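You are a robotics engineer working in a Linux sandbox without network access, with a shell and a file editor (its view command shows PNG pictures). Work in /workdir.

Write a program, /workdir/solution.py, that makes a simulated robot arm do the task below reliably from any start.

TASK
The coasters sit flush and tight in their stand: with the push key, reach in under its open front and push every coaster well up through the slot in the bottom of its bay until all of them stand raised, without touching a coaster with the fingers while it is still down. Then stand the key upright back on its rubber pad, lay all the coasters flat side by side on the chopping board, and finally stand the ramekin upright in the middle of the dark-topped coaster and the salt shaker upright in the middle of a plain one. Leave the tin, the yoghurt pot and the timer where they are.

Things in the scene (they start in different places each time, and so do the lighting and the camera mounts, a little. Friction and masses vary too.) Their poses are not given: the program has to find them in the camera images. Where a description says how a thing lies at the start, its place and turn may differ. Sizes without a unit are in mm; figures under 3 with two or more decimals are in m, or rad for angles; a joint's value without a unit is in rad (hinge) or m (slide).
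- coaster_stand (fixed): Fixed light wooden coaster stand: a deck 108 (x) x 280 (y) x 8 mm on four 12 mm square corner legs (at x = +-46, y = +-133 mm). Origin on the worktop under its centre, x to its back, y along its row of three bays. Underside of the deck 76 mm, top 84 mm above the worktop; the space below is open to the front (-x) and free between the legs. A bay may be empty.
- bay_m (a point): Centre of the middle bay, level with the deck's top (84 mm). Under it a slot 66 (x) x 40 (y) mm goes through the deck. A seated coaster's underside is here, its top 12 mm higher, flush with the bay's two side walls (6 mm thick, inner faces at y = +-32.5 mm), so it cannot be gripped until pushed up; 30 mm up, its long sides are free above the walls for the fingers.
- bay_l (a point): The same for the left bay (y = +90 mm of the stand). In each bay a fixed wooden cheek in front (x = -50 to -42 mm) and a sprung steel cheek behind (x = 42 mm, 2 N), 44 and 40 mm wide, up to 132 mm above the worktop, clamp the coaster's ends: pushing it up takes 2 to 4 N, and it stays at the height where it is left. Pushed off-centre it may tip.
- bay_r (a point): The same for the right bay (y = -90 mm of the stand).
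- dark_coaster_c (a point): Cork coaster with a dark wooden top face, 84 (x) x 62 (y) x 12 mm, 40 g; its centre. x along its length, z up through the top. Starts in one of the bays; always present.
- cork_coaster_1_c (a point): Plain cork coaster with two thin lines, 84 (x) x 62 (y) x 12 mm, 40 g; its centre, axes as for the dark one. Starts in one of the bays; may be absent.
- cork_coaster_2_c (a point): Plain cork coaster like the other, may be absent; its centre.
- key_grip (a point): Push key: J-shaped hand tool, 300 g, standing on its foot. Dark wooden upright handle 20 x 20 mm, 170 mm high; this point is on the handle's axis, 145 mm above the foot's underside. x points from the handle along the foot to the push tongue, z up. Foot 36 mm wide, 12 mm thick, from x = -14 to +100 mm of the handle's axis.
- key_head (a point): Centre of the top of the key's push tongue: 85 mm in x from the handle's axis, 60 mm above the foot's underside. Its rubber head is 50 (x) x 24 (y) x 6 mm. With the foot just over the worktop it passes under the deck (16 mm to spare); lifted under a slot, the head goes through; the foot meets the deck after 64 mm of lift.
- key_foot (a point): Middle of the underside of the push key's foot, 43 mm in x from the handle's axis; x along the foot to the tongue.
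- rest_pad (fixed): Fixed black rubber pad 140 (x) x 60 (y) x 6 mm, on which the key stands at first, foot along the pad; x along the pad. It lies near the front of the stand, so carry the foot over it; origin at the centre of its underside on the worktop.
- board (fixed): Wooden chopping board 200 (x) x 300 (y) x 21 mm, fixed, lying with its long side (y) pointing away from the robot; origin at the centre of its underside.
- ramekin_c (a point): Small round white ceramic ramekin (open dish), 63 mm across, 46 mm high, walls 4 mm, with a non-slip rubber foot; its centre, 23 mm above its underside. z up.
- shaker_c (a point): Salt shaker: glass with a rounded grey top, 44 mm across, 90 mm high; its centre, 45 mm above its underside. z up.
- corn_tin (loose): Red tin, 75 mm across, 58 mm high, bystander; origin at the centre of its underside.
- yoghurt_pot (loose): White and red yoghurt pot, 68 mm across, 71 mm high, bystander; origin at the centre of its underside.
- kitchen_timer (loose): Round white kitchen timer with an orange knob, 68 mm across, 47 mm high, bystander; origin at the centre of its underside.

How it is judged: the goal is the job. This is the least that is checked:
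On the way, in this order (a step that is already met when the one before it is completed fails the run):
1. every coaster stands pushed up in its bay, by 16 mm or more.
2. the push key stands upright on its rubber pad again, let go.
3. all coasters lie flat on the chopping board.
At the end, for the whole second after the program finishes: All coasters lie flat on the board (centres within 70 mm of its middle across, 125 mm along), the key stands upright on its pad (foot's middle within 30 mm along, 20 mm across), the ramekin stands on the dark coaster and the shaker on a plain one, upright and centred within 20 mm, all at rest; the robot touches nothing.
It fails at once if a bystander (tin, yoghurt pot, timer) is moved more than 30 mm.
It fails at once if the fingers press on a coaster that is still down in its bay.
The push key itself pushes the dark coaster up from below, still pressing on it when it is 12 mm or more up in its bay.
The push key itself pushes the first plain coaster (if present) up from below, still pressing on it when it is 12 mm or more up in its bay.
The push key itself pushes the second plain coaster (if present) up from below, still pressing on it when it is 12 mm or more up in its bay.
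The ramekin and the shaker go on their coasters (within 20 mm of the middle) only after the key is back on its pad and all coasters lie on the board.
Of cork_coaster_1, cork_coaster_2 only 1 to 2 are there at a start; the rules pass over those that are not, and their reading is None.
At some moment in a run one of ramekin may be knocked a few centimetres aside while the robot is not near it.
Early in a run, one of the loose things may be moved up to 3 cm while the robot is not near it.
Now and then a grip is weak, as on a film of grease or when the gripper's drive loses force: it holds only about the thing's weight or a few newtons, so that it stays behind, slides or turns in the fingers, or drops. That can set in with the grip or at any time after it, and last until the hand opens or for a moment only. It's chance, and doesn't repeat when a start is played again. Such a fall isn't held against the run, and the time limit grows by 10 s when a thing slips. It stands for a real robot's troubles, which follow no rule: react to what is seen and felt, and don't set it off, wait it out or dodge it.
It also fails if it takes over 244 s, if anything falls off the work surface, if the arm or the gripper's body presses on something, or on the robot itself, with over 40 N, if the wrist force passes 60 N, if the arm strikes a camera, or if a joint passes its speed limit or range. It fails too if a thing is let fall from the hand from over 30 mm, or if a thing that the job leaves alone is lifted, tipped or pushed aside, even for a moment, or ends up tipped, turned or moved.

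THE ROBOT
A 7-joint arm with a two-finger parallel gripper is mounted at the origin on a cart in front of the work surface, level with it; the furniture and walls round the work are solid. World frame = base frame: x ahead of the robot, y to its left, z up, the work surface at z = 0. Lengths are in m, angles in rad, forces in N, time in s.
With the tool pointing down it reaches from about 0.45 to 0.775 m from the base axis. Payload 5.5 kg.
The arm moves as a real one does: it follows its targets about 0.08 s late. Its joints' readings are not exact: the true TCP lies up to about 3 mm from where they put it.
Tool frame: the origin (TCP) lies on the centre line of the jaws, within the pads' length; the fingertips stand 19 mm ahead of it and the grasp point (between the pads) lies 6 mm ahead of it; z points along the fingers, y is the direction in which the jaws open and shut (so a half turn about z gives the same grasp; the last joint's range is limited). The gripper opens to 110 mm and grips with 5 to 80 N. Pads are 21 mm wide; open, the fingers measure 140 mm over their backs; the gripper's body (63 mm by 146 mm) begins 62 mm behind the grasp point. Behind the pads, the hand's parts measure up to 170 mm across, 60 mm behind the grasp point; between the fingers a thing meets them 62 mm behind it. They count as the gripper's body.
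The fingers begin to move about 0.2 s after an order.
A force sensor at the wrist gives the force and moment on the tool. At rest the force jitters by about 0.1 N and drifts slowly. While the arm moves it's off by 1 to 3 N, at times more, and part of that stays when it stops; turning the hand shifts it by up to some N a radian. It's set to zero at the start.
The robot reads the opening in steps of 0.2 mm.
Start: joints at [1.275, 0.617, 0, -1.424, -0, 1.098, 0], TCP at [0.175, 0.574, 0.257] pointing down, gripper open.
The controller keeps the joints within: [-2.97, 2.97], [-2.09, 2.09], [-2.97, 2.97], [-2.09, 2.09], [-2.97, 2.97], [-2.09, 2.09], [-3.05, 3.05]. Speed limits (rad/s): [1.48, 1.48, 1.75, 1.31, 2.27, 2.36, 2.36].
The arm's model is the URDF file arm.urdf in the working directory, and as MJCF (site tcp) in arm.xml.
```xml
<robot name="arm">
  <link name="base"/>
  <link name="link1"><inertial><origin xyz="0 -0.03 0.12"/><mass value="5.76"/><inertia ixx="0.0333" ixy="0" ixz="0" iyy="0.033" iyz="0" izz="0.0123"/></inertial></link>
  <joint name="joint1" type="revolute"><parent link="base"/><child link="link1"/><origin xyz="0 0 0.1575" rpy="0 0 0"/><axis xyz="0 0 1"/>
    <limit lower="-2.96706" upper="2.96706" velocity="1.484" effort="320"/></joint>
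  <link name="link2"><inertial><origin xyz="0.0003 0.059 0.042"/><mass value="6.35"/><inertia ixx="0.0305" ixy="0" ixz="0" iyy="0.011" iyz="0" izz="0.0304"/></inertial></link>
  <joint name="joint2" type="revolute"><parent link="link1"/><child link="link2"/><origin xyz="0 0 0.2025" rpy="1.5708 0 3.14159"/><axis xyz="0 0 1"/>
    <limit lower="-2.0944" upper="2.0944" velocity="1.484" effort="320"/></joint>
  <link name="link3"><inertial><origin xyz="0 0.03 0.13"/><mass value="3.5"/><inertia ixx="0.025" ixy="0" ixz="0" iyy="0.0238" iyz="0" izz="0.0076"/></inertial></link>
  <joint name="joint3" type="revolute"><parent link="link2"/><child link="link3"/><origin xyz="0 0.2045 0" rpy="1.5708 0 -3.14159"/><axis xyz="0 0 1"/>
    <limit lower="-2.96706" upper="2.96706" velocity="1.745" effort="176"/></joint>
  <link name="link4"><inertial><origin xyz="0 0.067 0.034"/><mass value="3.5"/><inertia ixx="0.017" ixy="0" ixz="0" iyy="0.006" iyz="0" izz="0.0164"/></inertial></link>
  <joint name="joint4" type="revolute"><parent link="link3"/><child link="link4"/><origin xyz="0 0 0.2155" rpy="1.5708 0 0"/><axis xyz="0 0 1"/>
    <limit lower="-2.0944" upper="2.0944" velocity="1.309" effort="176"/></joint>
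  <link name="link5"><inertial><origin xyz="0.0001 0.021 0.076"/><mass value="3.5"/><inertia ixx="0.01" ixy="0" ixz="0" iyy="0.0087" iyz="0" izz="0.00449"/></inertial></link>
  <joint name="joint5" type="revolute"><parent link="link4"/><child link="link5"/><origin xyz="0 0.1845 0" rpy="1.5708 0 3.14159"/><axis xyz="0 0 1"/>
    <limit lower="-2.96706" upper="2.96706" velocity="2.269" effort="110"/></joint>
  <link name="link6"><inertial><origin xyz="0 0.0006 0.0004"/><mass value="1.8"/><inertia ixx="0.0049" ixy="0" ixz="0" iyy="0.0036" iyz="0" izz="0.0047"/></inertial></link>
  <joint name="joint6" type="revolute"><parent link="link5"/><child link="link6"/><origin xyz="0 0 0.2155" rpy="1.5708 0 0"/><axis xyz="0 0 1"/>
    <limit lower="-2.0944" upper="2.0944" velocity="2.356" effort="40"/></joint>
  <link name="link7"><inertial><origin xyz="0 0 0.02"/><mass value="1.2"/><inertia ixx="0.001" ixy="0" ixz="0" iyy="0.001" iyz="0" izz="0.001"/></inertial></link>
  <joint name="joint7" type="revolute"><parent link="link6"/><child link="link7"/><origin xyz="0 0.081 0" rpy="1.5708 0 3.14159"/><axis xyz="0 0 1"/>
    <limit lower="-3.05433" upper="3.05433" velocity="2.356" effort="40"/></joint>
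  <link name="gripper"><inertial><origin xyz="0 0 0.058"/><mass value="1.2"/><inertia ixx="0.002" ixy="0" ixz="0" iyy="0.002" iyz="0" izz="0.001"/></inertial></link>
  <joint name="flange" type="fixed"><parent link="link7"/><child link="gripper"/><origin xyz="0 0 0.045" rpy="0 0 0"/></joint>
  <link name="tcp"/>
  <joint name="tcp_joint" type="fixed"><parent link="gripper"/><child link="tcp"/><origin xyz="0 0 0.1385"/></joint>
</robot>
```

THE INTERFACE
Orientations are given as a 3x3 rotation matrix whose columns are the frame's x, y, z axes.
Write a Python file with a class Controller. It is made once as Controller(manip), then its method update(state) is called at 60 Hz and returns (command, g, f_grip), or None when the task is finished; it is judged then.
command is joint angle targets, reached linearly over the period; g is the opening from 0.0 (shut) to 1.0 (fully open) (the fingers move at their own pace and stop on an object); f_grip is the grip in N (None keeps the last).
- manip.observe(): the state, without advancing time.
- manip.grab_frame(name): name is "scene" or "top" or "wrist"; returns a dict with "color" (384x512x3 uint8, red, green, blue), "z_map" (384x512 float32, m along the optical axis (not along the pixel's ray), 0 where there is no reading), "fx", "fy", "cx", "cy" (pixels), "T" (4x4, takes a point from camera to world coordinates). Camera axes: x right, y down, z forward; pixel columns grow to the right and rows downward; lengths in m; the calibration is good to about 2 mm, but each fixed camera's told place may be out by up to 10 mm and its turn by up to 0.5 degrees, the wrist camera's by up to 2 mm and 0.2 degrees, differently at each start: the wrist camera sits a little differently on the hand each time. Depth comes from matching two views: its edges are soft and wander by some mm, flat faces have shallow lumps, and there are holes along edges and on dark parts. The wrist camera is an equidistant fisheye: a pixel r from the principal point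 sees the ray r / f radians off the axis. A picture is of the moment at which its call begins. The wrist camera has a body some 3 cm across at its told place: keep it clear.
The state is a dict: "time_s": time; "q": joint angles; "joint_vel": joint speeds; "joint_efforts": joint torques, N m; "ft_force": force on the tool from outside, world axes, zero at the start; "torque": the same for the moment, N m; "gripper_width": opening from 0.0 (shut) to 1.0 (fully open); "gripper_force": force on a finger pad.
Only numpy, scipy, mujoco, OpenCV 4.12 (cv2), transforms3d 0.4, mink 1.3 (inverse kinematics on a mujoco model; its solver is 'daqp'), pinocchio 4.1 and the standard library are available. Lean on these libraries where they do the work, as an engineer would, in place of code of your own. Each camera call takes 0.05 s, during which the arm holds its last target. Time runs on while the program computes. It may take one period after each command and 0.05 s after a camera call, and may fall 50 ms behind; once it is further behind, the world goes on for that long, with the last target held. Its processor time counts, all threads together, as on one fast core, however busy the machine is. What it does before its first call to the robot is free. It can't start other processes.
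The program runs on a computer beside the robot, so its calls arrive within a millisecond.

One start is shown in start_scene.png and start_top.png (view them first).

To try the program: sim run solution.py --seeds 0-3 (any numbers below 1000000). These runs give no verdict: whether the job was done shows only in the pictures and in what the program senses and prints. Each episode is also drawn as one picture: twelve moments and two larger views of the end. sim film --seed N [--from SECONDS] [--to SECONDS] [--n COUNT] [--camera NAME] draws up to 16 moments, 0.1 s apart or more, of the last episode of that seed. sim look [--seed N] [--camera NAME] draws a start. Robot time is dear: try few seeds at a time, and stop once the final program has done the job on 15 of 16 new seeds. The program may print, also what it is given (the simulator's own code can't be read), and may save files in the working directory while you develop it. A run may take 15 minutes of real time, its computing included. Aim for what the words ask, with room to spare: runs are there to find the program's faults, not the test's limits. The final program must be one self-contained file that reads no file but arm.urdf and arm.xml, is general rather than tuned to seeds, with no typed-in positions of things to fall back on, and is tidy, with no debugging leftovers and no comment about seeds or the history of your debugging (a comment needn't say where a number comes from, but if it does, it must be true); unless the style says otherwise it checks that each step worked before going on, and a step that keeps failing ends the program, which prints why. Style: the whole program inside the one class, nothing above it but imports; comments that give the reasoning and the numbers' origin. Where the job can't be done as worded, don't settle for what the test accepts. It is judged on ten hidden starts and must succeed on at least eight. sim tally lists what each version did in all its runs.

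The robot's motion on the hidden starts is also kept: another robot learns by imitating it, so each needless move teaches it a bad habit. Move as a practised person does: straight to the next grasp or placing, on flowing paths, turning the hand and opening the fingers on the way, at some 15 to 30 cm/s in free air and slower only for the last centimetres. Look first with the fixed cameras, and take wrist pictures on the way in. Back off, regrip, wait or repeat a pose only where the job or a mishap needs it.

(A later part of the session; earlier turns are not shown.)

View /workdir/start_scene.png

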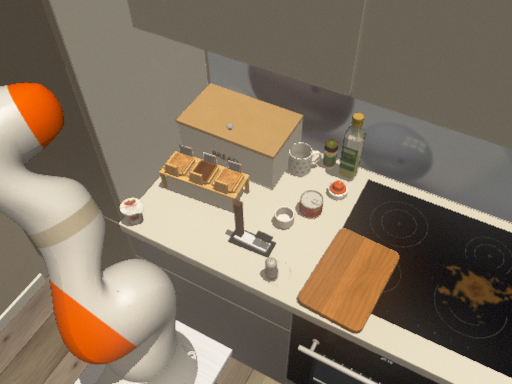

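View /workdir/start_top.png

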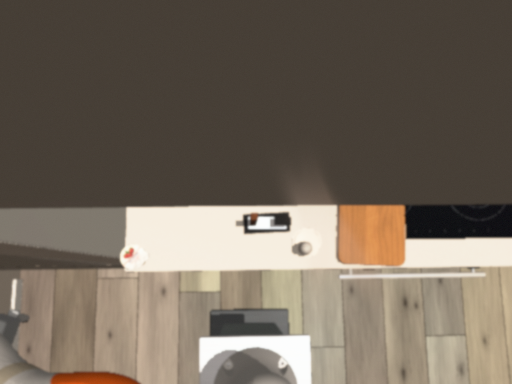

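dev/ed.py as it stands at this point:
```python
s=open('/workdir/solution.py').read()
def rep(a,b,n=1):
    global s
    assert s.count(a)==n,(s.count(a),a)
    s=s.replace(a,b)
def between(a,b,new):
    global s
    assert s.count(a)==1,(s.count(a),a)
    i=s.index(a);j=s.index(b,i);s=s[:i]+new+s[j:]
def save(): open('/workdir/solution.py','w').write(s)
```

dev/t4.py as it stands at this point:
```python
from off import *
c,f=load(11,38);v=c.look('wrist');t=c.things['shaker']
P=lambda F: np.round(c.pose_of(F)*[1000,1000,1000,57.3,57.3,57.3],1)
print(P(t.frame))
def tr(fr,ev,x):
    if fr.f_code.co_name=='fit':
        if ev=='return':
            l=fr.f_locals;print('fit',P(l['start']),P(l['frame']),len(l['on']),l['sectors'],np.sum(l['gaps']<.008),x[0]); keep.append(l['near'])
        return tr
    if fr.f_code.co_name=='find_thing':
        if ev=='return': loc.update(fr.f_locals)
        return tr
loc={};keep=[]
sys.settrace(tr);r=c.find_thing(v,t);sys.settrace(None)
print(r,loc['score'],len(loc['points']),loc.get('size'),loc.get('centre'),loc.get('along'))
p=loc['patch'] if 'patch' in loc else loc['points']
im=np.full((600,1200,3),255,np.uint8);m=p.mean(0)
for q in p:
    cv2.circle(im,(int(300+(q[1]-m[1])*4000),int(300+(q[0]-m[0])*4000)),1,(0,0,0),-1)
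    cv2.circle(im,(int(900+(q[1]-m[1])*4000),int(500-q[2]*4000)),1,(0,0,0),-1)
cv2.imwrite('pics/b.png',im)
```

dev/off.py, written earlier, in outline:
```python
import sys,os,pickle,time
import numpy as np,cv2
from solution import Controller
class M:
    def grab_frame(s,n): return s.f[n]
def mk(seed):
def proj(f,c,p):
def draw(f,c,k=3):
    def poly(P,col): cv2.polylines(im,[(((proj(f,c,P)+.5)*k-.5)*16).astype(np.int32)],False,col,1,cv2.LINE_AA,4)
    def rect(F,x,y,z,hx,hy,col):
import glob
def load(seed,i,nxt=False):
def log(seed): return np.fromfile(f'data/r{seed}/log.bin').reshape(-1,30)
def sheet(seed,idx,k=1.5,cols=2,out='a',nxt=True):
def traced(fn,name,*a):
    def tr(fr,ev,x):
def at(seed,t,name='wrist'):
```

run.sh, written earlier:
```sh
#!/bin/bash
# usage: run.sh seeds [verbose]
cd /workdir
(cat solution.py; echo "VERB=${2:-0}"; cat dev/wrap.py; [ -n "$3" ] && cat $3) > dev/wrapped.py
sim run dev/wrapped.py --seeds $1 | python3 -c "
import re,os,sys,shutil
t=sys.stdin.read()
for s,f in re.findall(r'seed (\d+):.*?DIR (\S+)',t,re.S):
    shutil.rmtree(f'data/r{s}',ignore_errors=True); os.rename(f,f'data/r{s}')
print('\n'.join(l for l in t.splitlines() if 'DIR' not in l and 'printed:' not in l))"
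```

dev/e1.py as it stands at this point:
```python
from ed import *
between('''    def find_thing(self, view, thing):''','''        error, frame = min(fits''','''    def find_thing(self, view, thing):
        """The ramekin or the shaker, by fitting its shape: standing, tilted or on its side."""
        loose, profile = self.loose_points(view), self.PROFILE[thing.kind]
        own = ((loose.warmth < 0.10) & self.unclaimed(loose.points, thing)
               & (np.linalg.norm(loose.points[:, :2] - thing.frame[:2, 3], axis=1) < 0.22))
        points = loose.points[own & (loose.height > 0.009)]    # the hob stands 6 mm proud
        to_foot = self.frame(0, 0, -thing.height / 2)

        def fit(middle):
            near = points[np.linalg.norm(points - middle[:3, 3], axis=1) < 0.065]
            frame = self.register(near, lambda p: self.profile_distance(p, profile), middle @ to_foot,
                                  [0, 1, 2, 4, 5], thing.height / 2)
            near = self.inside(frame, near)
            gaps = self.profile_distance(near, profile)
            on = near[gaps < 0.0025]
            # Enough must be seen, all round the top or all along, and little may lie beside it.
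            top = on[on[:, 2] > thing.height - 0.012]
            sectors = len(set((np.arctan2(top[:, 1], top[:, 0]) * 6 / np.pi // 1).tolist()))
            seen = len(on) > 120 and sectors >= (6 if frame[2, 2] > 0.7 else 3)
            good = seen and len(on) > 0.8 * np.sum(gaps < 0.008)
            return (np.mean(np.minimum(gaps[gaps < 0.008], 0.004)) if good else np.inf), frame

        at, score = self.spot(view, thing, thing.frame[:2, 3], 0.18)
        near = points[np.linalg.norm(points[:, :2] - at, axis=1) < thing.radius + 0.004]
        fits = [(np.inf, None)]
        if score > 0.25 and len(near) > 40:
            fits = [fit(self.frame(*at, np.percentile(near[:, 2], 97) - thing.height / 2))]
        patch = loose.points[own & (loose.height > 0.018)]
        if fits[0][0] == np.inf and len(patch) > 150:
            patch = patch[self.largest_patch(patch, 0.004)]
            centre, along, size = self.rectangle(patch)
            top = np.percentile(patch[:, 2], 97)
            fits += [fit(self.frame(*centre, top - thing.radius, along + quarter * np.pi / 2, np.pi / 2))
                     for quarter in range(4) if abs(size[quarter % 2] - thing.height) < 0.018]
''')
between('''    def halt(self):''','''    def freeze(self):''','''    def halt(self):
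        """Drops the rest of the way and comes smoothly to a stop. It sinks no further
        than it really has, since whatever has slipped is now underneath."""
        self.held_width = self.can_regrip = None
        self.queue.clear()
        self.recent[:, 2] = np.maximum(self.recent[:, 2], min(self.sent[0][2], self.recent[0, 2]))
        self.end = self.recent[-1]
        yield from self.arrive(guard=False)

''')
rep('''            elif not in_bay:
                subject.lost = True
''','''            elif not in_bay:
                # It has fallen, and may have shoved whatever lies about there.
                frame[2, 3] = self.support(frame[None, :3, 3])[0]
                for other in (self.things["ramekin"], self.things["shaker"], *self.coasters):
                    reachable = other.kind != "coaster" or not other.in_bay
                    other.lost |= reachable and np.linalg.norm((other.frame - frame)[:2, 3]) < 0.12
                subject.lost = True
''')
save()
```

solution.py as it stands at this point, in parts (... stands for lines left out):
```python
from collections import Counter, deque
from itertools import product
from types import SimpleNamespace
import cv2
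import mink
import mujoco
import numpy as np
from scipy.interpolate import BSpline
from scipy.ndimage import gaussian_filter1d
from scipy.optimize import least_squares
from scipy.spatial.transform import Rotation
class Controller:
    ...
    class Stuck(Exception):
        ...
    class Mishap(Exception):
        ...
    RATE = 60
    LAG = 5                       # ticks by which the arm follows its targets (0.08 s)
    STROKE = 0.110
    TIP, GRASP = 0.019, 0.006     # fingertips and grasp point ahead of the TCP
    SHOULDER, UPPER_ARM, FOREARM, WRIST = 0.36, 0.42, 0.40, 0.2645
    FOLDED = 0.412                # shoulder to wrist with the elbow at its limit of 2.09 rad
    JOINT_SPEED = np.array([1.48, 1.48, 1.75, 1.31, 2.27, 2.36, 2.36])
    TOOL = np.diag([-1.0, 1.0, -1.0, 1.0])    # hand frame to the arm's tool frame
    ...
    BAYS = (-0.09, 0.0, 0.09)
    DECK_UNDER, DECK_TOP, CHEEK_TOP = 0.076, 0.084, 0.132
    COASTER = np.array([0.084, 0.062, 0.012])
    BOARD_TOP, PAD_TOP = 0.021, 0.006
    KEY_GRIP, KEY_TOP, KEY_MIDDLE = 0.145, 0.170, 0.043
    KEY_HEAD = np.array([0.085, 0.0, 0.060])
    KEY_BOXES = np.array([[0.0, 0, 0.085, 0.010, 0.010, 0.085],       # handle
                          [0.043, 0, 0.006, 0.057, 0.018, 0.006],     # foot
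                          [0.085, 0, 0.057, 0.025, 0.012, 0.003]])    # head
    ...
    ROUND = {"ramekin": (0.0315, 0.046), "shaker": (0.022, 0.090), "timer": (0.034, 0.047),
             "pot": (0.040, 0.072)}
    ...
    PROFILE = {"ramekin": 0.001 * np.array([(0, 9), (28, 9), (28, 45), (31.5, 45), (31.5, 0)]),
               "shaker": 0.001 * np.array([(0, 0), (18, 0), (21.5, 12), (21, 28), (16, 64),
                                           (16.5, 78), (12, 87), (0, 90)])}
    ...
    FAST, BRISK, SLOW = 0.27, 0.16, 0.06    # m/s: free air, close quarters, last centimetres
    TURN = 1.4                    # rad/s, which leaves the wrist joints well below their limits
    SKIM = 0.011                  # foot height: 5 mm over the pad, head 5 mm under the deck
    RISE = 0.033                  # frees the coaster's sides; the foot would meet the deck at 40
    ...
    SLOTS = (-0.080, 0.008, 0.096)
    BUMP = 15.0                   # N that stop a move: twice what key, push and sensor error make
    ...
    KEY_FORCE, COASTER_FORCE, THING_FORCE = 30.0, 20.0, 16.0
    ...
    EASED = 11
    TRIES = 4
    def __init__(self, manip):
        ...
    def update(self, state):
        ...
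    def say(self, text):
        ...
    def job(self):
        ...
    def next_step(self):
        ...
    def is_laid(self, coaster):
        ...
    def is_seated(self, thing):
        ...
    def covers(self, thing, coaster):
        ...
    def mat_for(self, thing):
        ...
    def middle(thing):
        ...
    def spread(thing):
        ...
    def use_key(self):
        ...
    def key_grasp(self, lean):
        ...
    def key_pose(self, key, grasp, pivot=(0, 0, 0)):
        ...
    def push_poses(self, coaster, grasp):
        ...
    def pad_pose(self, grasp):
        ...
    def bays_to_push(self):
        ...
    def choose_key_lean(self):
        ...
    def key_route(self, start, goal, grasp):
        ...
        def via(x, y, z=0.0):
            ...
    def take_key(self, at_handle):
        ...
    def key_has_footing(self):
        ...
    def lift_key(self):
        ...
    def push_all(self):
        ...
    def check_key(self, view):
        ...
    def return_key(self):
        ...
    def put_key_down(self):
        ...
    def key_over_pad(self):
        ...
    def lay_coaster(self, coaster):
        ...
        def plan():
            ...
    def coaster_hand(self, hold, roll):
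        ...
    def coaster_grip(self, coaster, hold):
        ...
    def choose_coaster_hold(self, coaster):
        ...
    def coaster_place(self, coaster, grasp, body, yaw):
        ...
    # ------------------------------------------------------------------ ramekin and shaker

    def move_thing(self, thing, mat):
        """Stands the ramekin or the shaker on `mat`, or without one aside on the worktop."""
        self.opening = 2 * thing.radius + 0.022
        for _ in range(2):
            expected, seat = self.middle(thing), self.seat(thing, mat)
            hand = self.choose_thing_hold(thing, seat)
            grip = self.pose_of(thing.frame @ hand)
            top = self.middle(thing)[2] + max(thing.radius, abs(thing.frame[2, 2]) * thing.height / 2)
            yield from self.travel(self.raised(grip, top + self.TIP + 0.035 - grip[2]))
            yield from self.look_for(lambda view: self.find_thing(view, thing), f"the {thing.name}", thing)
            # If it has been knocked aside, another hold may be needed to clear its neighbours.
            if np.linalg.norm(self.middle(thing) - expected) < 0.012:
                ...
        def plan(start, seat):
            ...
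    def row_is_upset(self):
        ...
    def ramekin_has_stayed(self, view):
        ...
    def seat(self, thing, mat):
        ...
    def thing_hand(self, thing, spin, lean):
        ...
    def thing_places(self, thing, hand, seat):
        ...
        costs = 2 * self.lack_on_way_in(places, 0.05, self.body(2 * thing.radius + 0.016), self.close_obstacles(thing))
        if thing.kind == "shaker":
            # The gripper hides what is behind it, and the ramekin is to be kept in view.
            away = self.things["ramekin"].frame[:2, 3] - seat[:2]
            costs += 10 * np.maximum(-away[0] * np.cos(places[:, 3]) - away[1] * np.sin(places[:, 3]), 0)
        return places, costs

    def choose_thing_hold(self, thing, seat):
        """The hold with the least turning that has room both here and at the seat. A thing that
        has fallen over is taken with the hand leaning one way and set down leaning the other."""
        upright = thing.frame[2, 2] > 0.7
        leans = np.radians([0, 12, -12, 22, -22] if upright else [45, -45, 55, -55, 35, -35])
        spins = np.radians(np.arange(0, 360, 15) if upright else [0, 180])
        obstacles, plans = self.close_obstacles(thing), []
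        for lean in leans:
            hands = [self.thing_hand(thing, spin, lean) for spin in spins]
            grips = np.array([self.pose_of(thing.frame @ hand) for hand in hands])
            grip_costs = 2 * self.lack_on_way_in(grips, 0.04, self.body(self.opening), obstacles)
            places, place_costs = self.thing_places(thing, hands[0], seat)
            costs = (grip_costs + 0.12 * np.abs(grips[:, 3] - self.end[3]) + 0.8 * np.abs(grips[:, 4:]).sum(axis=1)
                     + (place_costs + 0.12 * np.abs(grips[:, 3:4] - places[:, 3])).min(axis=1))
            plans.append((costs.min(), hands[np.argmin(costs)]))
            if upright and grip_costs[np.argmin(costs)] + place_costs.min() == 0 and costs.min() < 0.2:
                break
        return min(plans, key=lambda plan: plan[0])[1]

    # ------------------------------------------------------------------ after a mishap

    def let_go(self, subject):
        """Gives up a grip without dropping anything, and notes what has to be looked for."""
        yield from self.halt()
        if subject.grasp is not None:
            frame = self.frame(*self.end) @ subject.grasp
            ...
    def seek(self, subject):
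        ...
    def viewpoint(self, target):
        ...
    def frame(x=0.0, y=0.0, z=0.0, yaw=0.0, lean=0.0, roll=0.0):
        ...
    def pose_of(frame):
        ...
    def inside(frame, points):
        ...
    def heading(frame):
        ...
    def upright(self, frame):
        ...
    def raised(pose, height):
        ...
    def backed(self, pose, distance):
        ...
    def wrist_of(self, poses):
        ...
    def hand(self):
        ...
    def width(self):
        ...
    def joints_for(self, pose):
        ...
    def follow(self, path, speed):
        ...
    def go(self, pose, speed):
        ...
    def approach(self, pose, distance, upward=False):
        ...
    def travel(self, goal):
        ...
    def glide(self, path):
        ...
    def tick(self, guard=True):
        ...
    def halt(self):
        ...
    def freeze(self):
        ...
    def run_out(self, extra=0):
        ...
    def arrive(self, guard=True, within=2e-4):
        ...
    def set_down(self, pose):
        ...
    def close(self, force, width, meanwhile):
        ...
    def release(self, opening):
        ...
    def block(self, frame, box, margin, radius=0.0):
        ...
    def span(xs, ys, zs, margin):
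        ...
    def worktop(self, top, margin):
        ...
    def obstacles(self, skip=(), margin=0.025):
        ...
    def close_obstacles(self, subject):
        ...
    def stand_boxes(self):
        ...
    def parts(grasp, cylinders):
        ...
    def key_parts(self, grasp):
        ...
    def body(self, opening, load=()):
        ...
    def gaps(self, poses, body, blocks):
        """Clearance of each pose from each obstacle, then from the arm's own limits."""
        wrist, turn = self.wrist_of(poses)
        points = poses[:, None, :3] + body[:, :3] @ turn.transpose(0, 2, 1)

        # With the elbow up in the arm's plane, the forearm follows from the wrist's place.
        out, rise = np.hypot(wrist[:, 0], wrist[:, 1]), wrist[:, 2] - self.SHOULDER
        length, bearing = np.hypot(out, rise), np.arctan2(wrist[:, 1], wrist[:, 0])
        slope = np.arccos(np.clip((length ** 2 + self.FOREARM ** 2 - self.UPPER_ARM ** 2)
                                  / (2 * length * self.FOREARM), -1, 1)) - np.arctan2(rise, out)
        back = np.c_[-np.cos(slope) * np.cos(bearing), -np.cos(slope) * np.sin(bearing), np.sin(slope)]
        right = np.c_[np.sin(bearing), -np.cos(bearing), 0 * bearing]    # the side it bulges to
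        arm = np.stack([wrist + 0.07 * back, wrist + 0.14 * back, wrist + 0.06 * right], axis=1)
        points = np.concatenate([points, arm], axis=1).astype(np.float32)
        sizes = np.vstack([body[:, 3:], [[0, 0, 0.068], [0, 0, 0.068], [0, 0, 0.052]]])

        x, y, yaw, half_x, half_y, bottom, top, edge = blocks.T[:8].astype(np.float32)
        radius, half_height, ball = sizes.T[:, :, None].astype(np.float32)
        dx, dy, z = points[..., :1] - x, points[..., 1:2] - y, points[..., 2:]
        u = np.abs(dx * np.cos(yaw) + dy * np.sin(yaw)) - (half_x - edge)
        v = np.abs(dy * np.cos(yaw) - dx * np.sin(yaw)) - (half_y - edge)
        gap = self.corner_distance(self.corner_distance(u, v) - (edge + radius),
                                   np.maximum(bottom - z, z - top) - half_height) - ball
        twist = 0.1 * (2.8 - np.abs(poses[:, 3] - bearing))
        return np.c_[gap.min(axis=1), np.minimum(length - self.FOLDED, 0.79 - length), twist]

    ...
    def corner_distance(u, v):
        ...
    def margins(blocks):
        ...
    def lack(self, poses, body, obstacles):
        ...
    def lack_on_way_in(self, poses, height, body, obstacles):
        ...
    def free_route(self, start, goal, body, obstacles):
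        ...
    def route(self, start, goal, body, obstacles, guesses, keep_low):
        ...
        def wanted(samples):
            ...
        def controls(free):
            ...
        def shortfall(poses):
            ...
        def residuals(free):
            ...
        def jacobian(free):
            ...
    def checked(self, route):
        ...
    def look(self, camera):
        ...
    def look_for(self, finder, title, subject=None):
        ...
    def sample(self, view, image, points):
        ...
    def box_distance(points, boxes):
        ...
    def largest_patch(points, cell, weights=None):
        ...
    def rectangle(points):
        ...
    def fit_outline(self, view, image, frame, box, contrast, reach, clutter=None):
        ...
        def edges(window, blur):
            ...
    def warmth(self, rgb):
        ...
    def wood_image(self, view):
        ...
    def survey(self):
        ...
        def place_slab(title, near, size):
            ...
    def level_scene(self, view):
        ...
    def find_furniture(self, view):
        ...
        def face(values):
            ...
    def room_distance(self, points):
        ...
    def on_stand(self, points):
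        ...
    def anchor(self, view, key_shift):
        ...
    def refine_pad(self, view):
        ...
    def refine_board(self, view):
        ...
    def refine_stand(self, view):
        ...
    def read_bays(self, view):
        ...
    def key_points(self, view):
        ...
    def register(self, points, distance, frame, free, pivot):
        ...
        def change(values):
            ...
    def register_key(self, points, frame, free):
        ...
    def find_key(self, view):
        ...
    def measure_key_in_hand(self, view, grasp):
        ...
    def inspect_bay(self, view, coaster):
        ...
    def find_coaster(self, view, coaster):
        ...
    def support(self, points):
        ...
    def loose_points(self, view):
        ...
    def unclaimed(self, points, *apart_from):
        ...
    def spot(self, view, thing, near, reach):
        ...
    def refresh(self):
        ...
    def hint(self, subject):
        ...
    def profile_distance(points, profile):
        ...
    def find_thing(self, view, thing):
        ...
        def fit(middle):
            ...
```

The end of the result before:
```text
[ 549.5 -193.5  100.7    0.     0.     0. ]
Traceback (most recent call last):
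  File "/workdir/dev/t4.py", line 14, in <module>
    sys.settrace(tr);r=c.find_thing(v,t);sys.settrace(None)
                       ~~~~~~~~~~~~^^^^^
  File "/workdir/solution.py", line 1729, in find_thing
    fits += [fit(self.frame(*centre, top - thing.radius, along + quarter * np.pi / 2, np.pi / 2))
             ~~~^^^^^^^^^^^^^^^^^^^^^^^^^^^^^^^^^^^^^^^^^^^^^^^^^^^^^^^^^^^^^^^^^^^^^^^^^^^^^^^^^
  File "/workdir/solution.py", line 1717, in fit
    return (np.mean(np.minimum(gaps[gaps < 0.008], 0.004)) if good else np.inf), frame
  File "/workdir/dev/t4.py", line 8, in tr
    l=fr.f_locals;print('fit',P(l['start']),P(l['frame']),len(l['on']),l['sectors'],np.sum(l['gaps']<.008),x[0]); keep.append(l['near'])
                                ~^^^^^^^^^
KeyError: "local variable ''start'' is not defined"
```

```bash
cd /workdir && cat > dev/e1.py <<'E'
from ed import *
rep('''                # It has fallen, and may have shoved whatever lies about there.
                frame[2, 3] = self.support(frame[None, :3, 3])[0]
                for other in (self.things["ramekin"], self.things["shaker"], *self.coasters):
                    reachable = other.kind != "coaster" or not other.in_bay
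                    other.lost |= reachable and np.linalg.norm((other.frame - frame)[:2, 3]) < 0.12
                subject.lost = True
''','''                frame[2, 3], subject.lost = self.support(frame[None, :3, 3])[0], True
                # If it has fallen on the way, it may have shoved whatever lies about there.
                for other in (self.things["ramekin"], self.things["shaker"], *self.coasters):
                    if moved > 0.03 and not (other.kind == "coaster" and other.in_bay):
                        other.lost |= np.linalg.norm((other.frame - frame)[:2, 3]) < 0.12
''')
save()
E
cd dev && python3 e1.py && sed -i "s/l\['start'\]/l['middle']/" t4.py && python3 t4.py
cat > t5.py <<'E'
from off import *
c,f=load(11,38);v=c.look('wrist');t=c.things['shaker'];c.find_thing(v,t);t.lost=False
P=lambda F: np.round(c.pose_of(F)*[1000,1000,1000,57.3,57.3,57.3],1)
c.opening=.066;mat=c.mat_for(t);seat=c.seat(t,mat)
h,l=traced(c.choose_thing_hold,'choose_thing_hold',t,seat)
print([(round(p[0],2),P(t.frame@p[1])) for p in l['plans']]);print(P(t.frame@h))
pl,co=c.thing_places(t,h,seat);print(np.round(co,2))
E
python3 t5.py
```

```text
[ 549.5 -193.5  100.7    0.     0.     0. ]
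fit [ 555.4 -189.2   21.    77.    90.     0. ] [ 547.7 -229.7   23.8   81.9   94.7    0. ] 853 3 853 0.0005051316950419959
fit [ 555.4 -189.2   21.  -103.    90.     0. ] [ 558.5 -146.2    7.6  -96.6   72.9   -0.1] 765 8 853 0.001276604477190063
True 0.0 859 [0.0837 0.0385] [ 0.5554 -0.1892] 1.3434333429451804
[(np.float64(9.33), array([ 555.9, -171.9,   23.3,  -98.1,  -49.7,    0. ])), (np.float64(9.96), array([ 555.9, -171.9,   23.3,   81.9,   49.7,    0. ])), (np.float64(4.66), array([ 555.8, -172.7,   24. ,  -98.1,  -39.7,    0. ])), (np.float64(6.64), array([ 555.8, -172.7,   24. ,   81.9,   39.7,    0. ])), (np.float64(9.63), array([ 556. , -171.3,   22.4,  -98.1,  -59.7,    0. ])), (np.float64(12.61), array([ 556. , -171.3,   22.4,   81.9,   59.7,    0. ]))]
[ 555.8 -172.7   24.   -98.1  -39.7    0. ]
[ 2.09  3.07  2.74  0.    0.    3.83 10.18 15.31 19.14 21.6  22.42 21.57 19.06 16.62 13.68  8.91  2.64  0.74  0.47  0.18  0.    2.45  7.6   0.05]
```

```bash
cd /workdir && cat > dev/e1.py <<'E'
from ed import *
rep('''        twist = 0.1 * (2.8 - np.abs(poses[:, 3] - bearing))
        return np.c_[gap.min(axis=1), np.minimum(length - self.FOLDED, 0.79 - length), twist]
''','''        # The wrist's joints, at 0.1 m a radian: its twist, and its bend (singular when straight).
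        bend = np.arccos(np.sum(back * turn[:, :, 2], axis=1))
        spare = np.minimum(2.8 - np.abs(poses[:, 3] - bearing), np.minimum(bend - 0.15, 2.05 - bend))
        return np.c_[gap.min(axis=1), np.minimum(length - self.FOLDED, 0.79 - length), 0.1 * spare]
''')
between('''        upright = thing.frame[2, 2] > 0.7
        leans''','''    # ------------------------------------------------------------------ after a mishap''','''        upright = thing.frame[2, 2] > 0.7
        leans = np.radians([0, 12, -12, 22, -22] if upright else [45, -45, 55, -55, 35, -35, 65, -65, 73, -73])
        spins = np.radians(np.arange(0, 360, 15) if upright else [0, 180])
        obstacles, plans = self.close_obstacles(thing), []
        for lean in leans:
            hands = [self.thing_hand(thing, spin, lean) for spin in spins]
            grips = np.array([self.pose_of(thing.frame @ hand) for hand in hands])
            lack = self.lack_on_way_in(grips, 0.04, self.body(self.opening), obstacles)
            places, place_costs = self.thing_places(thing, hands[0], seat)
            costs = (2 * lack + 0.12 * np.abs(grips[:, 3] - self.end[3]) + 0.8 * np.abs(grips[:, 4:]).sum(axis=1)
                     + (place_costs + 0.12 * np.abs(grips[:, 3:4] - places[:, 3])).min(axis=1))
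            best = np.argmin(costs)
            plans.append((costs[best], lack[best], hands[best]))
            if lack[best] + place_costs.min() == 0 and costs[best] < 0.2:
                break
        _, lack, hand = min(plans, key=lambda plan: plan[0])
        if lack > 1.2:
            raise self.Mishap("there is no room to take hold of it")
        return hand

''')
save()
E
cd dev && python3 e1.py && sed -i 's/P(t.frame@p\[1\])/round(p[1],2),P(t.frame@p[2])/' t5.py && python3 t5.py; python3 t2.py | tail -30
```

```text
[(np.float64(9.33), np.float64(4.29), array([ 555.9, -171.9,   23.3,  -98.1,  -49.7,    0. ])), (np.float64(9.96), np.float64(4.29), array([ 555.9, -171.9,   23.3,   81.9,   49.7,    0. ])), (np.float64(4.66), np.float64(2.02), array([ 555.8, -172.7,   24. ,  -98.1,  -39.7,    0. ])), (np.float64(6.64), np.float64(2.7), array([ 555.8, -172.7,   24. ,   81.9,   39.7,    0. ])), (np.float64(9.63), np.float64(4.38), array([ 556. , -171.3,   22.4,  -98.1,  -59.7,    0. ])), (np.float64(12.61), np.float64(5.54), array([ 556. , -171.3,   22.4,   81.9,   59.7,    0. ])), (np.float64(0.48), np.float64(0.0), array([ 555.7, -173.5,   24.6,  -98.1,  -29.7,    0. ])), (np.float64(6.08), np.float64(2.49), array([ 555.7, -173.5,   24.6,   81.9,   29.7,    0. ])), (np.float64(0.75), np.float64(0.0), array([ 555.6, -174.3,   25. ,  -98.1,  -21.7,    0. ])), (np.float64(3.37), np.float64(1.19), array([ 555.6, -174.3,   25. ,   81.9,   21.7,    0. ]))]
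[ 555.7 -173.5   24.6  -98.1  -29.7    0. ]
[ 3.12  5.93  4.17  0.11  0.    6.66 13.5  19.01 23.12 25.74 26.6  25.67 22.96 19.66 16.4  11.13  4.22  0.74  0.47  0.18  0.    2.13  7.53  0.  ]
0 [0.27 0.72 0.19 0.02] [ 0.4713 -0.0161 -1.6232] [0.86, 0.85, 0.94, 0.68, 0.87] 0.554 lean 22.0 roll [0. 3.] [(True, 0.1412, 0.164), (True, 0.3158, 0.168), (True, 0.1107, 0.276)]
1 [0.24 0.83 0.43 0.02] [ 0.5354  0.1492 -1.4137] [0.81, 0.8, 0.9, 0.86, 0.85] 0.556 lean 30.0 roll [0. 0.] [(True, 0.3267, 0.165), (True, 0.2432, 0.164), (True, 0.1292, 0.272)]
2 [0.23 0.04 0.04 0.02] [ 0.4108  0.1501 -1.309 ] [0.88, 0.78, 0.9, 0.7, 0.75] 0.556 lean 0.0 roll [0. 0.] [(True, 0.0, 0.162), (True, 0.0042, 0.162), (True, 0.0896, 0.275)]
3 [0.23 0.05 0.05 0.02] [ 0.4265  0.0059 -1.5708] [0.82, 0.75, 0.77, 0.7, 0.81] 0.553 lean 0.0 roll [0. 0.] [(True, 0.0229, 0.162), (True, 0.0, 0.162), (True, 0.1121, 0.292)]
4 [0.24 0.09 0.09 0.02] [ 0.3972  0.1049 -1.4137] [0.88, 0.85, 0.9, 0.51, 0.84] 0.557 lean 0.0 roll [0. 0.] [(True, 0.0204, 0.162), (True, 0.0121, 0.162), (True, 0.0843, 0.275)]
5 [0.23 0.17 0.16 0.02] [ 0.4623 -0.0106 -1.5708] [0.86, 0.75, 0.91, 0.73, 0.85] 0.557 lean 0.0 roll [0. 0.] [(True, 0.03, 0.162), (True, 0.0387, 0.162), (True, 0.1043, 0.286)]
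6 [0.22 0.03 0.02 0.02] [ 0.433   0.1537 -1.5184] [0.81, 0.77, 0.94, 0.7, 0.88] 0.556 lean 0.0 roll [0. 0.] [(True, 0.0, 0.162), (True, 0.0, 0.162), (True, 0.0848, 0.275)]
7 [0.22 0.07 0.07 0.02] [ 0.4223  0.1294 -1.4661] [0.83, 0.81, 0.93, 0.7, 0.77] 0.552 lean 0.0 roll [0. 3.] [(True, 0.0258, 0.162), (True, 0.0241, 0.162), (True, 0.0876, 0.275)]
8 [0.22 0.59 0.14 0.02] [ 0.4211 -0.081  -1.5708] [0.83, 0.79, 0.84, 0.7, 0.54] 0.556 lean 38.0 roll [0. 0.] [(True, 0.0323, 0.161), (True, 0.1164, 0.161), (True, 0.1273, 0.273)]
9 [0.22 0.04 0.03 0.02] [ 0.4186  0.1088 -1.4137] [0.91, 0.82, 0.86, 0.81, 0.74] 0.553 lean 0.0 roll [0. 0.] [(True, 0.0133, 0.162), (True, 0.0, 0.162), (True, 0.0935, 0.276)]
10 [0.21 0.12 0.11 0.02] [ 0.4236  0.0231 -1.6232] [0.81, 0.8, 0.84, 0.86, 0.82] 0.555 lean 0.0 roll [0. 0.] [(True, 0.0288, 0.163), (True, 0.0376, 0.162), (True, 0.117, 0.286)]
11 [0.21 0.09 0.09 0.02] [ 0.4047  0.0467 -1.4661] [0.78, 0.74, 0.96, 0.84, 0.79] 0.557 lean 0.0 roll [-1.  0.] [(True, 0.0037, 0.162), (True, 0.0023, 0.162), (True, 0.1022, 0.287)]
12 [0.22 0.13 0.13 0.02] [ 0.4953 -0.0853 -1.309 ] [0.82, 0.72, 0.87, 0.62, 0.71] 0.559 lean 0.0 roll [0. 0.] [(True, 0.0402, 0.162), (True, 0.0321, 0.162), (True, 0.1319, 0.295)]
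13 [0.23 0.07 0.07 0.02] [ 0.4053  0.0084 -1.5708] [0.81, 0.73, 0.88, 0.84, 0.8] 0.553 lean 0.0 roll [-2.  0.] [(True, 0.0317, 0.162), (True, 0.0332, 0.162), (True, 0.1134, 0.296)]
14 [0.23 0.05 0.04 0.02] [ 0.4162  0.0968 -1.5708] [0.83, 0.8, 0.91, 0.89, 0.82] 0.553 lean 0.0 roll [0. 0.] [(True, 0.0184, 0.162), (True, 0.0, 0.162), (True, 0.1076, 0.275)]
15 [0.22 0.04 0.04 0.02] [ 0.4339  0.0727 -1.5708] [0.86, 0.74, 0.91, 0.89, 0.83] 0.555 lean 0.0 roll [0. 0.] [(True, 0.0, 0.162), (True, 0.0042, 0.162), (True, 0.098, 0.275)]
16 [0.22 0.14 0.14 0.02] [ 0.5154 -0.0893 -1.5184] [0.83, 0.71, 0.88, 0.78, 0.84] 0.556 lean 0.0 roll [0. 2.] [(True, 0.1011, 0.162), (True, 0.0639, 0.162), (True, 0.1198, 0.291)]
17 [0.22 0.02 0.02 0.02] [ 0.4056  0.1344 -1.4661] [0.85, 0.83, 0.9, 0.92, 0.61] 0.555 lean 0.0 roll [0. 0.] [(True, 0.0, 0.162), (True, 0.0, 0.162), (True, 0.0707, 0.275)]
18 [0.22 0.04 0.04 0.02] [ 0.4492  0.0451 -1.4137] [0.81, 0.8, 0.84, 0.84, 0.88] 0.552 lean 0.0 roll [0. 0.] [(True, 0.0177, 0.162), (True, 0.0, 0.162), (True, 0.1204, 0.275)]
19 [0.22 0.05 0.05 0.02] [ 0.4202  0.038  -1.4661] [0.87, 0.77, 0.72, 0.57, 0.77] 0.556 lean 0.0 roll [0. 0.] [(True, 0.0209, 0.162), (True, 0.0, 0.162), (True, 0.1271, 0.275)]
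20 [0.22 0.57 0.14 0.02] [ 0.4013 -0.0748 -1.5708] [0.82, 0.79, 0.96, 0.92, 0.76] 0.557 lean 30.0 roll [0. 0.] [(True, 0.0349, 0.161), (True, 0.0714, 0.161), (True, 0.112, 0.281)]
21 [0.22 0.02 0.02 0.02] [ 0.4533  0.0894 -1.6755] [0.82, 0.79, 0.91, 0.95, 0.75] 0.558 lean 0.0 roll [0. 0.] [(True, 0.0, 0.162), (True, 0.0, 0.162), (True, 0.0894, 0.275)]
22 [0.22 0.03 0.03 0.02] [ 0.4441  0.053  -1.5708] [0.82, 0.74, 0.88, 0.68, 0.7] 0.558 lean 0.0 roll [0. 0.] [(True, 0.0, 0.162), (True, 0.0049, 0.162), (True, 0.0935, 0.275)]
23 [0.21 0.02 0.02 0.02] [ 0.4263  0.1878 -1.4661] [0.85, 0.52, 0.93, 0.73, 0.51] 0.56 lean 0.0 roll [0. 0.] [(True, 0.0, 0.162), (True, 0.0, 0.162), (True, 0.0807, 0.275)]
```

```bash
cd /workdir && cat > dev/e1.py <<'E'
from ed import *
rep("            plans.append((costs[best], lack[best], hands[best]))","            plans.append((costs[best], grips[best], hands[best]))")
rep('''        _, lack, hand = min(plans, key=lambda plan: plan[0])
        if lack > 1.2:
''','''        _, grip, hand = min(plans, key=lambda plan: plan[0])
        # The body's model is a few millimetres stouter than the hand.
        if self.gaps(grip[None], self.body(self.opening), np.array(list(obstacles.values()))).min() < -0.004:
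''')
save()
E
cd dev && python3 e1.py; (echo "PLAN={'key':[1.3],'ramekin':[0.9],'shaker':[0.8]};DUR={}"; cat inj_base.py) > inj1.py; cd ..; dev/run.sh 10-11 0 dev/inj1.py
```

```text
seed 10: ran (89.65 s, 0.3 s of it while the program computed)
  peaks (forces smoothed over 0.04 s; joint_speed as a share of its limit): {'wrist_N': 8.05, 'joint_speed': 0.76}
       5.7 INJECT drop key at [405. 146. 162.]
       6.2 s  key: it has left the fingers
      10.1 s  key: it has slipped by 13 mm
      13.8 s  plain coaster of the right bay is up by 31 mm
      16.1 s  dark coaster of the middle bay is up by 32 mm
      19.5 s  key is back on its pad
      21.7 s  the timer has moved by 13 mm
      25.9 s  plain coaster of the right bay lies on the board
      33.6 s  dark coaster of the middle bay lies on the board
      36.9 INJECT drop ramekin at [ 529. -291.  111.]
      37.5 s  set the ramekin: it has slipped out of the fingers
      43.8 s  ramekin stands on the dark coaster of the middle bay
      47.3 INJECT drop shaker at [ 416. -244.  151.]
      47.8 s  set the shaker: it has slipped out of the fingers
      55.0 s  the ramekin has been knocked 179 mm aside
      61.0 s  ramekin stands aside
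      65.8 s  dark coaster of the middle bay lies on the board
      71.2 s  ramekin stands on the dark coaster of the middle bay
      77.0 s  the ramekin is not where it was left
      79.8 s  shaker stands aside
      88.2 s  shaker stands on the plain coaster of the right bay
      88.3 s  done
seed 11: ran (14.79 s, 0.28 s of it while the program computed)
  peaks (forces smoothed over 0.04 s; joint_speed as a share of its limit): {'wrist_N': 27.22, 'joint_speed': 0.66}
       5.6 INJECT drop key at [482.  15. 161.]
       5.8 s  key: it has slipped by 10 mm
      11.1 s  key: the dark coaster of the right bay has not come up
      13.3 s  key: the hand met something (17 N)
      13.4 s  key: the hand met something (26 N)
      13.4 s  key: the hand met something (19 N)
      13.5 s  key: the hand met something (22 N)
      13.5 s  giving up: the work with the key keeps failing
seed 10 drawn, picture: /workdir/pics/film_50_10.png
seed 11 drawn, picture: /workdir/pics/film_50_11.png
2 run
```

```bash
cd /workdir && cat > dev/t4.py <<'E'
from off import *
L=log(11)
for r in L[L[:,0]>5.4][::8]: print(np.round(np.r_[r[0],r[1:4]*1000,r[4:7]*57.3,r[21:24],r[27:30]],1))
n=len(glob.glob('data/r11/f*'))
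P=lambda c,F: None if F is None else np.round(c.pose_of(F)*[1000,1000,1000,57.3,57.3,57.3],1)
for i in range(n):
    c,f=load(11,i,True);print(i,f['name'],round(f['st']['time_s'],2),P(c,c.key),P(c,c.key_in_hand),P(c,c.stand))
idx=[i for i in range(n) if load(11,i)[1]['name']=='wrist']
sheet(11,idx[1:13],1.0,3)
E
cd dev && python3 t4.py
```

View /workdir/pics/a.png

```text
[  5.4 460.8  27.7 161.2 -19.2  -0.1   0.   -1.3   0.2  -2.8  19.8  29.9   0. ]
[  5.5 477.3  17.6 161.2  -9.7  -0.1   0.   -0.4   2.1  -1.9  19.8  29.9   0. ]
[  5.7 495.1   6.5 161.2  -1.9  -0.1   0.   -0.5  -0.3  -4.7  19.8  30.    0. ]
[  5.8 509.5  -2.6 161.2   3.8  -0.1   0.    0.5  -1.7  -0.1  19.8  30.    0. ]
[  6.  515.1  -6.1 161.2   5.9  -0.1   0.   -0.3   0.3  -0.4  19.8  30.    0. ]
[  6.2 515.5  -6.3 161.3   6.   -0.1   0.   -1.4  -0.4  -1.7  19.8  30.    0. ]
[  6.3 515.5  -6.3 161.6   6.   -0.    0.   -0.3   0.   -2.5  19.8  29.6   0. ]
[  6.4 515.6  -6.3 161.9   6.   -0.    0.   -0.4   0.2  -2.5  19.8  30.   55. ]
[  6.6 515.6  -6.3 161.9   6.   -0.    0.   -0.2  -0.   -2.5  19.8  30.   55. ]
[  6.8 515.5  -6.3 161.8   5.5  -0.    0.   -0.3   0.5   0.1  53.1   0.   55. ]
[  6.9 515.   -6.5 161.2   0.9  -0.    0.    0.3   0.2   0.6  54.9   0.   55. ]
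[  7.  514.1  -6.8 160.   -8.5  -0.    0.   -0.4   0.2   0.4  54.9   0.   55. ]
[  7.2 513.   -7.2 158.7 -19.1  -0.    0.   -1.1   0.6   0.3  54.9   0.   55. ]
[  7.3 511.8  -7.6 157.4 -29.7  -0.    0.   -0.1  -0.3   0.2  54.9   0.   55. ]
[  7.4 510.7  -8.  156.  -40.3  -0.    0.   -0.9   0.2  -0.6  54.9   0.   55. ]
[  7.6 509.6  -8.3 154.7 -50.9  -0.    0.   -0.6   0.1   0.1  54.9   0.   55. ]
[  7.7 508.5  -8.7 153.4 -61.4  -0.    0.   -0.4   1.1   1.3  54.9   0.   55. ]
[  7.8 507.5  -9.1 152.1 -71.7  -0.    0.    0.6   0.1   0.6  54.9   0.   55. ]
[  8.  506.8  -9.3 151.2 -78.3  -0.    0.   -0.7   1.4  -0.2  54.9   0.   55. ]
[  8.1 506.6  -9.4 151.  -80.   -0.    0.   -0.4   0.3   0.4  54.9   0.    0. ]
[  8.3 506.6  -9.4 151.  -80.    0.    0.    0.3   0.1   0.2  54.9   0.    0. ]
[  8.4 506.6  -9.4 151.  -80.    0.    0.    6.    0.6  -0.3  22.9   0.7   0. ]
[  8.6 506.6  -9.4 151.2 -80.   -0.    0.   -0.2   0.7   0.4  20.   29.7   0. ]
[  8.7 506.5  -9.1 153.6 -80.   -0.1   0.   -0.2   0.2  -3.4  20.   29.6   0. ]
[  8.9 504.1  -6.5 158.7 -78.7  -0.3   0.    0.6  -0.7  -3.6  20.   29.7   0. ]
[  9.  494.2   2.7 161.6 -73.6  -0.4   0.    0.2  -1.8  -2.1  20.   29.7   0. ]
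[  9.2 479.2  16.4 161.9 -65.1  -0.4   0.    0.5  -1.3  -2.1  20.   29.6   0. ]
[  9.3 465.5  29.2 161.9 -55.3  -0.4   0.   -1.1   1.6  -2.8  20.   29.6   0. ]
[  9.4 457.9  37.1 161.9 -44.8  -0.4   0.   -1.2   1.6  -2.   20.   29.6   0. ]
[  9.6 459.5  37.2 161.9 -34.3  -0.4  -0.   -1.8   0.6  -2.9  20.   29.6   0. ]
[  9.7 469.2  30.2 161.9 -23.7  -0.4  -0.   -1.3   0.7  -3.9  20.   29.6   0. ]
[  9.8 483.9  18.7 161.9 -13.4  -0.4  -0.   -1.5  -0.2  -2.   20.   29.6   0. ]
[ 10.  500.1   5.8 161.9  -3.7  -0.4  -0.    0.5   0.9  -2.6  20.   29.6   0. ]
[ 10.1 513.3  -4.8 161.9   3.7  -0.4  -0.    1.8   0.2  -2.7  20.   29.6   0. ]
[ 10.3 518.4  -8.9 162.3   6.5  -0.4  -0.    0.4  -0.4  -3.1  20.   29.6   0. ]
[ 10.4 518.7  -9.1 165.2   6.7  -0.4   0.    0.2  -0.1  -3.6  20.   29.6   0. ]
[ 10.6 518.7  -9.1 172.6   6.7  -0.4   0.    0.4   0.2  -3.8  20.   29.6   0. ]
[ 10.7 518.7  -9.1 183.2   6.7  -0.4   0.   -0.4   0.5  -3.1  20.   29.6   0. ]
[ 10.8 518.7  -9.1 194.8   6.7  -0.4   0.   -0.7   0.1  -2.6  20.   29.6   0. ]
[ 11.  518.7  -9.1 204.2   6.7  -0.4   0.    0.4   0.3  -2.4  20.   29.6   0. ]
[ 11.1 518.7  -9.1 207.8   6.7  -0.4   0.   -0.5  -0.4  -1.9  20.   29.6   0. ]
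[ 11.3 518.7  -9.1 206.8   6.7  -0.4   0.    0.    0.2  -2.7  20.   29.6   0. ]
[ 11.5 518.8  -9.1 198.8   6.7  -0.4   0.   -0.2   0.5  -1.9  20.   29.6   0. ]
[ 11.6 518.9  -9.1 184.1   6.7  -0.3   0.   -0.6   0.1  -2.9  20.   29.6   0. ]
[ 11.7 519.1  -9.1 169.3   6.7  -0.3   0.    0.7   0.2  -3.1  20.   29.6   0. ]
[ 11.9 519.1  -9.1 159.1   6.7  -0.2   0.   -0.6   0.5  -3.1  20.   29.6   0. ]
[ 12.  519.2  -9.  153.6   6.7  -0.2   0.   -0.1   1.   -3.2  20.   29.6   0. ]
[ 12.1 519.2  -9.  151.4   6.7  -0.2   0.    0.3   0.3  -2.6  20.   29.6   0. ]
[ 12.3 519.2  -9.  151.2   6.7  -0.2   0.   -0.1  -0.2  -2.9  20.   29.6  55. ]
[ 12.4 519.2  -9.  151.2   6.7  -0.2   0.    0.   -0.1   0.1  29.    0.   55. ]
[ 12.6 519.1  -9.1 151.2   8.3  -0.2   0.   -0.   -0.1   0.2  54.3   0.   55. ]
[ 12.7 518.8  -9.2 151.2  15.   -0.2   0.    0.   -0.1  -0.6  54.9   0.   55. ]
[ 12.8 518.3  -9.3 151.2  25.2  -0.2   0.   -0.2   0.7  -0.2  54.9   0.   55. ]
[ 13.  517.7  -9.5 151.2  35.7  -0.2   0.    0.1  -0.    0.4  54.9   0.   55. ]
[ 13.1 517.2  -9.7 151.2  46.3  -0.1   0.   -1.1  -0.8   1.2  54.9   0.   55. ]
[ 13.2 516.7  -9.9 151.2  56.8  -0.1   0.   -1.6  -0.2   1.6  54.9   0.3  55. ]
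[ 13.4 516.6  -9.9 151.1  59.5  -0.1   0.   -7.1 -10.5  17.4  55.1   8.7  55. ]
0 scene 0.0 [404.7  46.7   6.  -84.    0.    0. ] None [575.  100.6   0.    5.5   0.    0. ]
1 wrist 2.84 [422.   42.7   5.8 -86.9  -0.1  -1. ] None [590.3  92.1  -0.5   6.    0.    0. ]
2 scene 3.88 [422.   42.7   5.8 -86.9  -0.1  -1. ] None [590.3  92.1  -0.5   6.    0.    0. ]
3 wrist 4.21 [422.   42.7   5.8 -86.9  -0.1  -1. ] [  -0.4   -0.  -150.7    0.     0.1    0. ] [590.3  92.1  -0.5   6.    0.    0. ]
4 wrist 4.53 [422.   42.7   5.8 -86.9  -0.1  -1. ] [  -0.4   -0.  -150.7    0.     0.1    0. ] [590.3  92.1  -0.5   6.    0.    0. ]
5 wrist 5.84 [422.   42.7   5.8 -86.9  -0.1  -1. ] None [588.5  89.5  -0.    6.6   0.    0. ]
6 wrist 6.06 [508.6  -7.    0.1   6.    0.    0. ] None [588.5  89.5  -0.    6.6   0.    0. ]
7 wrist 6.62 [506.6  -9.4   0.  -80.   -0.   -0. ] None [588.5  89.5  -0.    6.6   0.    0. ]
8 scene 8.11 [506.6  -9.4   0.  -80.   -0.   -0. ] None [588.5  89.5  -0.    6.6   0.    0. ]
9 wrist 8.49 [506.6  -9.4   0.  -80.   -0.   -0. ] [  -5.3   -0.  -150.9   -0.     0.4    0. ] [588.5  89.5  -0.    6.6   0.    0. ]
10 wrist 8.81 [506.6  -9.4   0.  -80.   -0.   -0. ] [  -5.3   -0.  -150.9   -0.     0.4    0. ] [588.5  89.5  -0.    6.6   0.    0. ]
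11 wrist 10.14 [506.6  -9.4   0.  -80.   -0.   -0. ] [  -5.3   -0.  -150.9   -0.     0.4    0. ] [588.4  89.7   0.1   6.7   0.    0. ]
12 wrist 11.12 [506.6  -9.4   0.  -80.   -0.   -0. ] None [588.4  89.7   0.1   6.7   0.    0. ]
13 wrist 11.12 [514.8  -9.6   0.2   6.7   0.    0. ] None [588.4  89.7   0.1   6.7   0.    0. ]
14 wrist 12.39 [514.8  -9.6   0.2   6.7   0.    0. ] None [588.4  89.7   0.1   6.7   0.    0. ]
```

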